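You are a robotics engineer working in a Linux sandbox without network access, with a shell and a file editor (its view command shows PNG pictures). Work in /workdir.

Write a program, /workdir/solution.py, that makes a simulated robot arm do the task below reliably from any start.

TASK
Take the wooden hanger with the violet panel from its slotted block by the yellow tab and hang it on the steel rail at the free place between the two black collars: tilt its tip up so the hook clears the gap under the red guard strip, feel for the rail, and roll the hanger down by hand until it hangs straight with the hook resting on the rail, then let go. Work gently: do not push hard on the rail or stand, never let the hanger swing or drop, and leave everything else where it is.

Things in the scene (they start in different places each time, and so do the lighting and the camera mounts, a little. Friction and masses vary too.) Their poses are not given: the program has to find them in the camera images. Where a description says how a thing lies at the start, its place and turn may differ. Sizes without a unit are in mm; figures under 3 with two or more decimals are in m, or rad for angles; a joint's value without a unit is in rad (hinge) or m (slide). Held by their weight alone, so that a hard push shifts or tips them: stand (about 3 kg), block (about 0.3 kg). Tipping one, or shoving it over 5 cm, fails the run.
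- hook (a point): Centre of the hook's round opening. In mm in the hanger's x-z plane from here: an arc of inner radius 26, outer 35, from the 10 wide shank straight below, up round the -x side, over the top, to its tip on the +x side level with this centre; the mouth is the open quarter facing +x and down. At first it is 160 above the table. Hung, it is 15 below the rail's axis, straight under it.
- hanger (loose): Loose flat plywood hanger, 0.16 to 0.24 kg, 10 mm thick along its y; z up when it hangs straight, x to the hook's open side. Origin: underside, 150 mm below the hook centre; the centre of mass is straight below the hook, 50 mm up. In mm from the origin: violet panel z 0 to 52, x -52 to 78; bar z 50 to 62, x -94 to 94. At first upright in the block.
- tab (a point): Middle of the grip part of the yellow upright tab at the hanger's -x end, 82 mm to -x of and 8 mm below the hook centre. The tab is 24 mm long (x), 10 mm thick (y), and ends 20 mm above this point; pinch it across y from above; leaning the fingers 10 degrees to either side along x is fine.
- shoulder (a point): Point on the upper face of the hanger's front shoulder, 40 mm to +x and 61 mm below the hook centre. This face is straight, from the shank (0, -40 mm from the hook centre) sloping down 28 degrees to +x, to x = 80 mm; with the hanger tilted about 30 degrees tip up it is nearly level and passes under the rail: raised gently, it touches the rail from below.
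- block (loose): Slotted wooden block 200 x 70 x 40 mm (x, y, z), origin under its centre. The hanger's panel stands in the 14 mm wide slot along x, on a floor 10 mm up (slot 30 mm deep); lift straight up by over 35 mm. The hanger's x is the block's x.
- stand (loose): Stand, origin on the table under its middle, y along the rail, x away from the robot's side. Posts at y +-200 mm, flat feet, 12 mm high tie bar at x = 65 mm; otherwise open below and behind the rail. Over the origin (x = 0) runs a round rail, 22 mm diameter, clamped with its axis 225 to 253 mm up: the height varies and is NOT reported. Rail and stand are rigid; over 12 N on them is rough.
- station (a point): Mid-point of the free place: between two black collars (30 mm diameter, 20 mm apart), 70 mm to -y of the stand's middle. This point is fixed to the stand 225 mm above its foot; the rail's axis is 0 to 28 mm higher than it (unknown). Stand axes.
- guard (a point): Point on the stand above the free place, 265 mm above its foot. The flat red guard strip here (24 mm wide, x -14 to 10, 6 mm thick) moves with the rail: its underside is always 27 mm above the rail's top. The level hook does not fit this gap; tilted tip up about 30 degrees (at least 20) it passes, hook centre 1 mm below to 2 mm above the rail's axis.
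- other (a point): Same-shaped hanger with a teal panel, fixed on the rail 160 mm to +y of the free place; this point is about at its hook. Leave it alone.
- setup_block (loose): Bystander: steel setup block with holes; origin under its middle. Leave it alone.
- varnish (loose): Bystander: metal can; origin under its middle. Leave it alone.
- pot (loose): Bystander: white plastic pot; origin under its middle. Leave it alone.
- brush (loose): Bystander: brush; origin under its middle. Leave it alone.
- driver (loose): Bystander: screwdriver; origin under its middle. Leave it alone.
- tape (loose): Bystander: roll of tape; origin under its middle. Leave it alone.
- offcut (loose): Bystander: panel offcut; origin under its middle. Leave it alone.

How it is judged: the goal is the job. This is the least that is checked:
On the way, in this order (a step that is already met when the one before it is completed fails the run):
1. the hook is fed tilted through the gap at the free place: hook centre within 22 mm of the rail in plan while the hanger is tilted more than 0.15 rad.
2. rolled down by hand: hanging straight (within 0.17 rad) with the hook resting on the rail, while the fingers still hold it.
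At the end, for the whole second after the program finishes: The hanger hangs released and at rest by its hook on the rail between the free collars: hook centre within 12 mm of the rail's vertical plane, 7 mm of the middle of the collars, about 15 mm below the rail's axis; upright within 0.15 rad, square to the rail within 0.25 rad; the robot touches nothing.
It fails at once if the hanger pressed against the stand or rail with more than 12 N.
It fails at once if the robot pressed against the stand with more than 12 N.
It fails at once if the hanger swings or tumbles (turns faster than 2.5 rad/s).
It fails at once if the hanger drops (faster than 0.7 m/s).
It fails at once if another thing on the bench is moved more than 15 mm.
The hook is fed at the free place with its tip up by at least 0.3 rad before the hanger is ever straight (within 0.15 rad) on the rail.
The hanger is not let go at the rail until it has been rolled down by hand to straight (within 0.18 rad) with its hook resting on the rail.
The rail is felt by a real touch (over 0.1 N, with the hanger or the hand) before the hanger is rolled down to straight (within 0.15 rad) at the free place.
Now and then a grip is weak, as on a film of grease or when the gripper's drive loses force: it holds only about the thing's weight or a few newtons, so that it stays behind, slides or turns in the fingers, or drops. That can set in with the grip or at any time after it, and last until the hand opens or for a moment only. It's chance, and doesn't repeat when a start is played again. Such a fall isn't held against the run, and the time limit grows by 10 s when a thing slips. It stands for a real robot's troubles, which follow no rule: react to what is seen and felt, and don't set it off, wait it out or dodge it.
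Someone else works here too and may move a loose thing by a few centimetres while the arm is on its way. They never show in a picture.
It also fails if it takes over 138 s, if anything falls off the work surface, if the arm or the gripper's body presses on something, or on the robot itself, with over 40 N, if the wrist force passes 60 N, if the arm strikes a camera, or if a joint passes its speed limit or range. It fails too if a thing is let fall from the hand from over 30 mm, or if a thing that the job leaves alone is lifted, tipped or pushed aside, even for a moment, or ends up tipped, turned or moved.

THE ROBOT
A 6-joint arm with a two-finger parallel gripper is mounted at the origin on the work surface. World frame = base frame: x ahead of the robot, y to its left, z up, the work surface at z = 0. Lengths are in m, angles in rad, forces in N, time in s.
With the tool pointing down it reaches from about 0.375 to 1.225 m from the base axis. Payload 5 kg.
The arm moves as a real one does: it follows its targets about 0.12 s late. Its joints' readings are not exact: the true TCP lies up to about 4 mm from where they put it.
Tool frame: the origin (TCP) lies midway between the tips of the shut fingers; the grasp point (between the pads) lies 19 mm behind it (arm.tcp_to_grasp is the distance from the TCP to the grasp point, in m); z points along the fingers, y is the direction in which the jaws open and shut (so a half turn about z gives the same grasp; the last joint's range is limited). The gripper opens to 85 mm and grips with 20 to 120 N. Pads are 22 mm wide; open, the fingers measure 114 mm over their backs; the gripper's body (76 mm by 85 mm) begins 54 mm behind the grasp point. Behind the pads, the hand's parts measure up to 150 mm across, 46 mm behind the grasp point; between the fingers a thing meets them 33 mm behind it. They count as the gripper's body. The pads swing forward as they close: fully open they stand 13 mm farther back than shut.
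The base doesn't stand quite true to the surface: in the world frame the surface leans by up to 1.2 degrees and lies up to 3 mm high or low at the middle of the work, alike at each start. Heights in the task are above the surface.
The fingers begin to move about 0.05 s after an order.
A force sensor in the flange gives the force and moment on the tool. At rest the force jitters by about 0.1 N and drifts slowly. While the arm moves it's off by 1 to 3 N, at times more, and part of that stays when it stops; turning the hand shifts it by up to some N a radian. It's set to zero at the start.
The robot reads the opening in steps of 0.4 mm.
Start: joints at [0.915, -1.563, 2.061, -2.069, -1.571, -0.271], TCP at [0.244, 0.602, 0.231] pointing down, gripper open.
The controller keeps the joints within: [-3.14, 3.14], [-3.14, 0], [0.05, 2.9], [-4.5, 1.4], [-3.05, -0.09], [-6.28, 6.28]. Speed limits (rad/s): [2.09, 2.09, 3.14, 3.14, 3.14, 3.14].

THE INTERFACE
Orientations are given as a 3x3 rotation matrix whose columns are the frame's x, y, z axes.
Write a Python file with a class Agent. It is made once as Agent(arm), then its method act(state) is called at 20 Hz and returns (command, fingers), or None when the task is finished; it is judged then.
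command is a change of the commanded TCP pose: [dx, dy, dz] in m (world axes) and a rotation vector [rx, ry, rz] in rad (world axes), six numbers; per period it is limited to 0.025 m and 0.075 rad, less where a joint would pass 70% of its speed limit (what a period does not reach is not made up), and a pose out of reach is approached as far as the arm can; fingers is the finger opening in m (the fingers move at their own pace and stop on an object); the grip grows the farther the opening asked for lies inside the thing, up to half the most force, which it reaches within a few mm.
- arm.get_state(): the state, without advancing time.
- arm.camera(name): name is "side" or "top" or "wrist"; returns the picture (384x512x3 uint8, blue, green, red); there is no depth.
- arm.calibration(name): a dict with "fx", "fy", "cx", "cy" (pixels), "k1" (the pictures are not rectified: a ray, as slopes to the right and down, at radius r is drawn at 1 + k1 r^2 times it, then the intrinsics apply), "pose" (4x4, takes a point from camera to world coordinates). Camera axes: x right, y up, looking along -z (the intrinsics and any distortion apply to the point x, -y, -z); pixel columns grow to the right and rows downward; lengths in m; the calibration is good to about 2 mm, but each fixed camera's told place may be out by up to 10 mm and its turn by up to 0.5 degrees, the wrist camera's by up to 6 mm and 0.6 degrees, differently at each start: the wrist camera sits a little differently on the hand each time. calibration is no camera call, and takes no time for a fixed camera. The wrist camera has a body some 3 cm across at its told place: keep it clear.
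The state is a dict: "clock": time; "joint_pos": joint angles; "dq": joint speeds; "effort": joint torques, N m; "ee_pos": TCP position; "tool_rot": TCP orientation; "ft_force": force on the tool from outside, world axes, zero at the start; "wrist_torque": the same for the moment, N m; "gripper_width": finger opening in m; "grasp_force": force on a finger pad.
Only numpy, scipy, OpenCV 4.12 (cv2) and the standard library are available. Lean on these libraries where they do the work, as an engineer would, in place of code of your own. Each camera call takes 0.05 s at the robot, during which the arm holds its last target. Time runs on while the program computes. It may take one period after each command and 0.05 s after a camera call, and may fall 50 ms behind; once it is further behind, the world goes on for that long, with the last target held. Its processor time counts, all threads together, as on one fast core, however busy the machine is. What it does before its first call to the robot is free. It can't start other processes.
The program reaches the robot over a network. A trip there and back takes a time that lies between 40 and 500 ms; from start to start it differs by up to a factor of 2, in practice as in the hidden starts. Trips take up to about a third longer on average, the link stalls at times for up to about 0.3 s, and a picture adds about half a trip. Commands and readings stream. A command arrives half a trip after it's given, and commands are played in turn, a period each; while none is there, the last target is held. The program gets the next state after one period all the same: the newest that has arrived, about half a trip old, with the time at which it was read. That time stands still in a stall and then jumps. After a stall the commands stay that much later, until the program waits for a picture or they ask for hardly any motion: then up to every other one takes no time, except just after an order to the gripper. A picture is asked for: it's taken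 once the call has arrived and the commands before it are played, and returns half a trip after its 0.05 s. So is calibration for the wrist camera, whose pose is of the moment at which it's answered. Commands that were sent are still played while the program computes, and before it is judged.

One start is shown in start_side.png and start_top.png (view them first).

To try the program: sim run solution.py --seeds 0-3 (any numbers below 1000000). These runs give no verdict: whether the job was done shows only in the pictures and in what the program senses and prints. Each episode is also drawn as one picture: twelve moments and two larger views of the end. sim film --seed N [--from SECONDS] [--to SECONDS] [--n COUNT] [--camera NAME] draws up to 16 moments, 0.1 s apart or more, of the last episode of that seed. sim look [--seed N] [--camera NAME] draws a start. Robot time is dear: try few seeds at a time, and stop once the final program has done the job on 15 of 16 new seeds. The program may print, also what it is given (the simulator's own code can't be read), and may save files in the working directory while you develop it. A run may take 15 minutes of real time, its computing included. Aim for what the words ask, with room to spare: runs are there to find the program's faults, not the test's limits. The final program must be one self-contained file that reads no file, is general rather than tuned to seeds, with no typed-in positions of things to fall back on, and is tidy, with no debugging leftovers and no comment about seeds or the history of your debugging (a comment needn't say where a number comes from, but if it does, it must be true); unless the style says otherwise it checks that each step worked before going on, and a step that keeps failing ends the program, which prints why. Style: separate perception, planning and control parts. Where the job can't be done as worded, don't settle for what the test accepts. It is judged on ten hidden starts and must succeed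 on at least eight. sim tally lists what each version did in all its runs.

View /workdir/start_side.png

View /workdir/start_top.png

```bash
cd /workdir; ls -la; sim --help; nproc; python3 -c "import sys,numpy,scipy,cv2;print(sys.version,numpy.__version__,scipy.__version__,cv2.__version__)"
```

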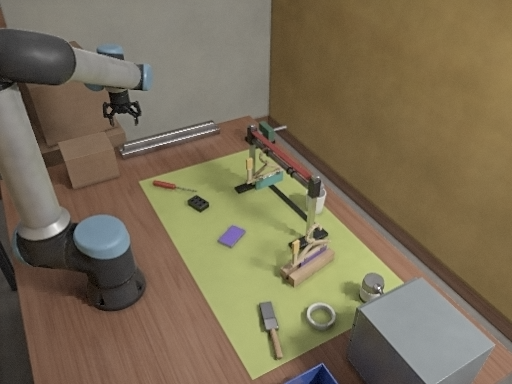

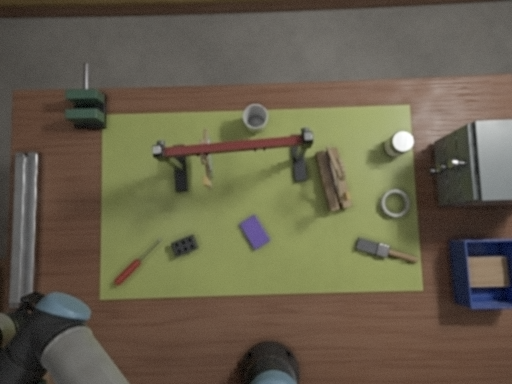

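```text
total 516
drwxr-xr-x  3 agent agent   4096 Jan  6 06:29 .
drwxr-xr-x 23 root  root    4096 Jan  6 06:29 ..
drwxr-xr-x  2 agent agent   4096 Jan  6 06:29 pics
-rw-r--r--  1 agent agent 259682 Jan  1  1970 start_side.png
-rw-r--r--  1 agent agent 253174 Jan  1  1970 start_top.png
usage: sim [-h] {run,look,film,tally} ...

positional arguments:
  {run,look,film,tally}

options:
  -h, --help            show this help message and exit
4
3.13.15 (main, Aug  5 2026, 12:25:43) [GCC 15.3.0] 2.3.5 1.16.1 4.12.0
```

```bash
cd /workdir; sim run --help; sim look --help; sim film --help; sim tally; ls pics; for s in 0 1 2 3 4 5; do sim look --seed $s; done; ls pics
```

```text
usage: sim run [-h] [--seeds SEEDS] [--film] program

positional arguments:
  program

options:
  -h, --help     show this help message and exit
  --seeds SEEDS
  --film
usage: sim look [-h] [--seed SEED] [--camera CAMERA]

options:
  -h, --help       show this help message and exit
  --seed SEED
  --camera CAMERA
usage: sim film [-h] [--seed SEED] [--from START] [--to STOP] [--n N]
                [--camera CAMERA]

options:
  -h, --help       show this help message and exit
  --seed SEED
  --from START
  --to STOP
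  --n N
  --camera CAMERA
no runs yet
picture: /workdir/pics/look_1.png
picture: /workdir/pics/look_2.png
picture: /workdir/pics/look_3.png
picture: /workdir/pics/look_4.png
picture: /workdir/pics/look_5.png
picture: /workdir/pics/look_6.png
look_1.png
look_2.png
look_3.png
look_4.png
look_5.png
look_6.png
```

```bash
cd /workdir; python3 -c "
import cv2,numpy as np
im=[cv2.imread(f'pics/look_{i}.png') for i in range(1,7)]
print(im[0].shape)
cv2.imwrite('m.png',np.vstack([np.hstack(im[:2]),np.hstack(im[2:4]),np.hstack(im[4:])]))
"
```

View /workdir/m.png

```text
(384, 512, 3)
```

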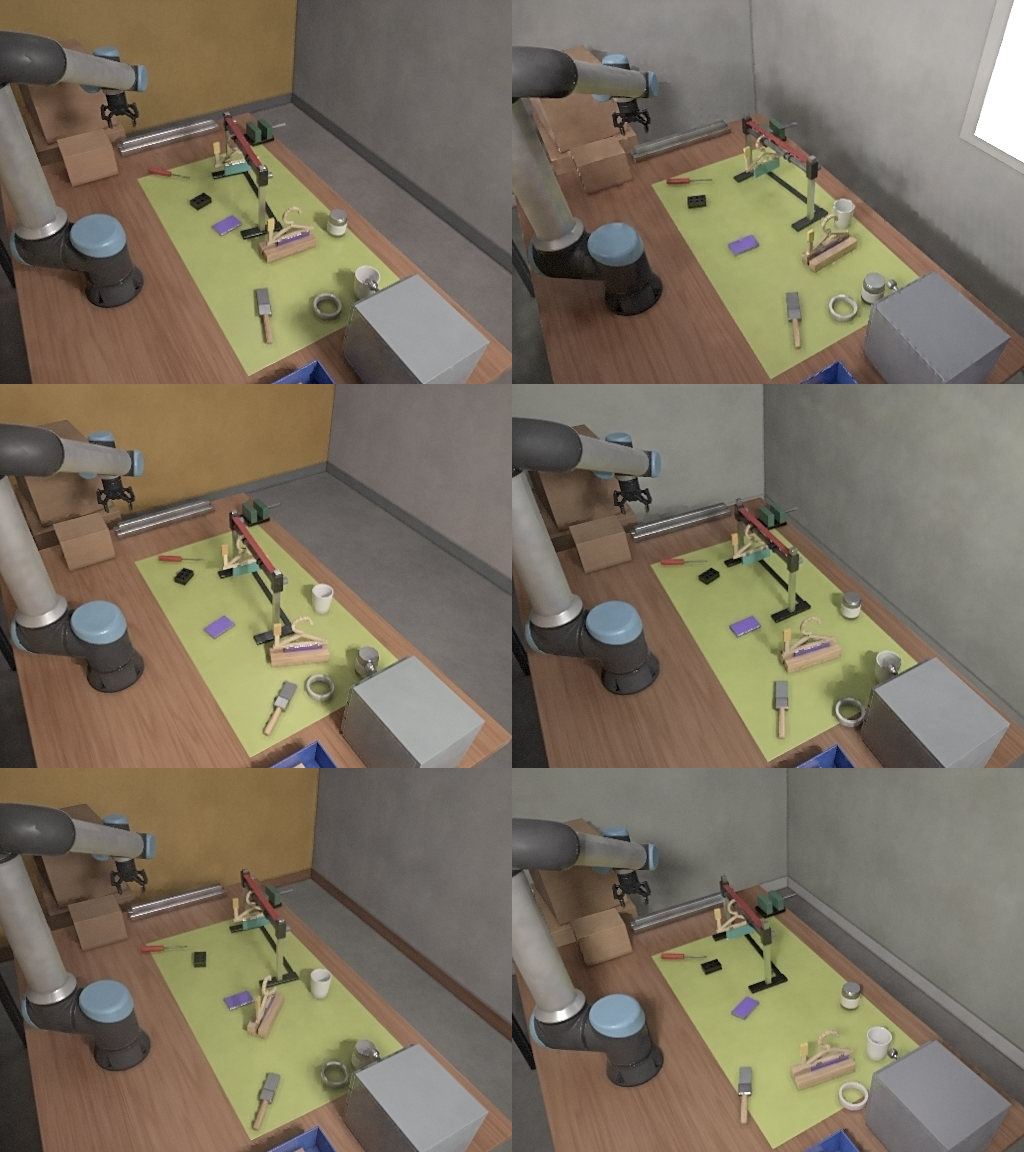

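```bash
cd /workdir; mkdir -p d; cat > ex0.py <<'E'
import numpy as np, cv2, pickle, time
np.set_printoptions(precision=4,suppress=True)
class Agent:
    def __init__(s,arm):
        s.arm=arm; s.n=0
    def act(s,st):
        a=s.arm
        if s.n==0:
            print(st, a.tcp_to_grasp, [x for x in dir(a) if x[0]!='_'])
            out={}
            for c in ('side','top','wrist'):
                im=a.camera(c); print(a.get_state()['clock']); cal=a.calibration(c); print(c,cal,a.get_state()['clock'])
                out[c]=(im,cal); cv2.imwrite(f'd/e0_{c}.png',im)
            T=np.eye(4);T[:3,:3]=st['tool_rot'];T[:3,3]=st['ee_pos']
            print(np.linalg.inv(T)@out['wrist'][1]['pose'])
            pickle.dump(out,open('d/e0.pkl','wb'))
        s.n+=1
        print(s.n,st['clock'],st['ee_pos'],st['ft_force'],st['wrist_torque'],st['gripper_width'])
        if s.n>30: return None
        return ([0,0,0.005 if 3<s.n<14 else 0,0,0,0],0.085 if s.n<4 else 0.03)
E
sim run ex0.py --seeds 0
```

```text
seed 0: ran (5.17 s)
  peaks (forces smoothed over 0.04 s; joint_speed as a share of its limit): {'wrist_N': 1.07, 'joint_speed': 0.06}
  printed:
    {'clock': 0.0, 'joint_pos': array([ 0.915 , -1.5633,  2.0612, -2.0688, -1.5708, -0.271 ]), 'dq': array([ 0.001 , -0.0006, -0.0014, -0.0013, -0.0011, -0.0001]), 'effort': array([ -0.8594, -41.6826, -41.496 ,  -4.1235,  -0.0385,   0.0043]), 'ee_pos': array([0.244 , 0.6025, 0.2313]), 'tool_rot': array([[ 0.3754,  0.9269,  0.0001],
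           [ 0.9269, -0.3754,  0.0001],
           [ 0.0001,  0.    , -1.    ]]), 'ft_force': array([0., 0., 0.]), 'wrist_torque': array([-0.0001, -0.001 ,  0.0006]), 'grasp_force': 0.0, 'gripper_width': 0.085281} 0.0187 ['PlanningError', 'calibration', 'camera', 'get_state', 'tcp_to_grasp']
    0.4333
    side {'fx': 443.7356834717951, 'fy': 443.7356834717951, 'cx': 264.7236626376477, 'cy': 195.1856114579972, 'k1': -0.025101769817526192, 'pose': array([[ 0.8713,  0.3189, -0.3731, -0.0251],
           [-0.4906,  0.545 , -0.6799, -1.0921],
           [-0.0135,  0.7754,  0.6313,  1.1741],
           [ 0.    ,  0.    ,  0.    ,  1.    ]])} 0.4333
    1.0167
    top {'fx': 389.9911445787946, 'fy': 389.9911445787946, 'cx': 258.7905951506678, 'cy': 193.03376555065327, 'k1': 0.04607513003989282, 'pose': array([[-0.0102,  0.9962, -0.0864,  0.4762],
           [-0.9999, -0.0105, -0.0027, -0.0129],
           [-0.0036,  0.0864,  0.9963,  1.3088],
           [ 0.    ,  0.    ,  0.    ,  1.    ]])} 1.0167
    1.625
    wrist {'fx': 303.16439630915744, 'fy': 303.16439630915744, 'cx': 253.28253513474147, 'cy': 188.93790338593686, 'k1': -0.0484414398346426, 'pose': array([[ 0.9272,  0.3553,  0.1187,  0.2974],
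           [-0.3746,  0.8802,  0.2913,  0.6676],
           [-0.001 , -0.3146,  0.9492,  0.3745],
           [ 0.    ,  0.    ,  0.    ,  1.    ]])} 1.9917
    [[ 0.0008  0.9492  0.3147  0.0804]
     [ 1.     -0.001   0.0007  0.025 ]
     [ 0.001   0.3147 -0.9492 -0.1431]
     [ 0.      0.      0.      1.    ]]
    1 0.0 [0.244  0.6025 0.2313] [0. 0. 0.] [-0.0001 -0.001   0.0006] 0.085281
    2 2.025 [0.244  0.6025 0.2314] [ 0.0277  0.2004 -0.0365] [ 0.0117 -0.0041 -0.0028] 0.085281
    3 2.0833 [0.244  0.6025 0.2313] [ 0.1519 -0.2714  0.0984] [-0.013  -0.0035  0.0034] 0.085281
    4 2.1417 [0.244  0.6025 0.2313] [0.405  0.1189 0.0557] [-0.0078  0.0015 -0.0033] 0.085281
    5 2.1833 [0.244  0.6025 0.2314] [0.0491 0.2459 0.0613] [ 0.0018 -0.0243  0.0034] 0.085281
    6 2.225 [0.244  0.6025 0.2313] [0.0482 0.2129 0.0023] [ 0.002 -0.016  0.005] 0.085281
    7 2.2833 [0.244  0.6025 0.2313] [ 0.019  -0.229  -0.1142] [-0.0075 -0.0034 -0.0049] 0.085281
    8 2.3333 [0.244  0.6025 0.2313] [ 0.3545  0.3675 -0.1572] [-0.0127 -0.0114 -0.0097] 0.085281
    9 2.3917 [0.244  0.6025 0.2314] [ 0.3438 -0.0315 -0.4867] [-0.0041 -0.0153 -0.0029] 0.085281
    10 2.4417 [0.244  0.6025 0.2313] [ 0.0577  0.128  -0.116 ] [ 0.0005 -0.0126  0.0027] 0.084888
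    11 2.4917 [0.244  0.6025 0.2314] [ 0.166  -0.2216 -0.2185] [ 0.     -0.0034 -0.0073] 0.084888
    12 2.5333 [0.244  0.6025 0.2314] [-0.1365  0.0315  0.0956] [-0.0038  0.0004 -0.0023] 0.084888
    13 2.5917 [0.2439 0.6023 0.232 ] [-0.0974  0.3338 -1.8752] [ 0.0102 -0.0134 -0.005 ] 0.08253
    14 2.6333 [0.2439 0.6023 0.234 ] [ 0.0513 -0.0864 -1.6028] [ 0.004  -0.029   0.0056] 0.077421
    15 2.675 [0.2439 0.6023 0.2371] [-0.1319  0.8701 -1.5222] [0.0127 0.0175 0.002 ] 0.071526
    16 2.7333 [0.244  0.6024 0.2424] [ 0.2574  0.4596 -2.261 ] [-0.0252 -0.0091  0.0155] 0.063273
    17 2.7833 [0.244  0.6025 0.2472] [ 0.7827  0.5381 -2.4145] [ 0.014  -0.0033 -0.0024] 0.056199
    18 2.8417 [0.244  0.6025 0.253 ] [-0.4525 -0.2732 -0.9512] [-0.0076  0.0008  0.0002] 0.04716
    19 2.8833 [0.244  0.6025 0.2572] [ 0.2183 -0.4705 -0.5845] [ 0.0223 -0.0069 -0.0098] 0.040872
    20 2.9333 [0.244  0.6025 0.2622] [ 0.4907  1.0794 -0.586 ] [ 0.0216 -0.0078 -0.0024] 0.033012
    21 2.9917 [0.244  0.6025 0.268 ] [-0.6631 -0.6224 -0.996 ] [ 0.0039  0.019  -0.0011] 0.029868000000000002
    22 3.0417 [0.244  0.6025 0.273 ] [-0.1191  0.8606  0.42  ] [ 0.0336 -0.0012 -0.001 ] 0.029868000000000002
    23 3.0833 [0.2441 0.6026 0.2767] [0.3668 1.0515 0.8248] [ 0.018  -0.0181  0.0093] 0.029868000000000002
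    24 3.1417 [0.2442 0.6027 0.2798] [-0.4216 -0.8218  0.0138] [-0.0448  0.0143  0.0162] 0.029868000000000002
    25 3.1833 [0.2441 0.6027 0.2807] [-0.3348 -0.4593 -0.5926] [-0.0149  0.0168  0.0186] 0.029868000000000002
    26 3.2167 [0.2441 0.6026 0.2811] [-0.2321 -0.3385 -0.1014] [-0.0134  0.0122  0.0163] 0.029868000000000002
    27 3.2833 [0.2441 0.6025 0.2813] [-0.4779 -0.0194 -0.1895] [-0.0056  0.0099 -0.0029] 0.029868000000000002
    28 3.3333 [0.244  0.6025 0.2813] [-0.3439  0.089  -0.4632] [-0.0104  0.0229  0.0006] 0.029868000000000002
    29 3.3833 [0.244  0.6025 0.2814] [-0.4969 -0.0645 -0.6165] [-0.0134  0.0011  0.0116] 0.029868000000000002
    30 3.4417 [0.244  0.6025 0.2814] [-0.4041  0.0494 -0.4808] [0.0008 0.0087 0.0042] 0.029868000000000002
    31 3.4833 [0.244  0.6025 0.2814] [-0.5822 -0.0423 -0.2745] [-0.0199  0.0185  0.0109] 0.029868000000000002
seed 0 drawn, picture: /workdir/pics/film_1_0.png
1 run
```

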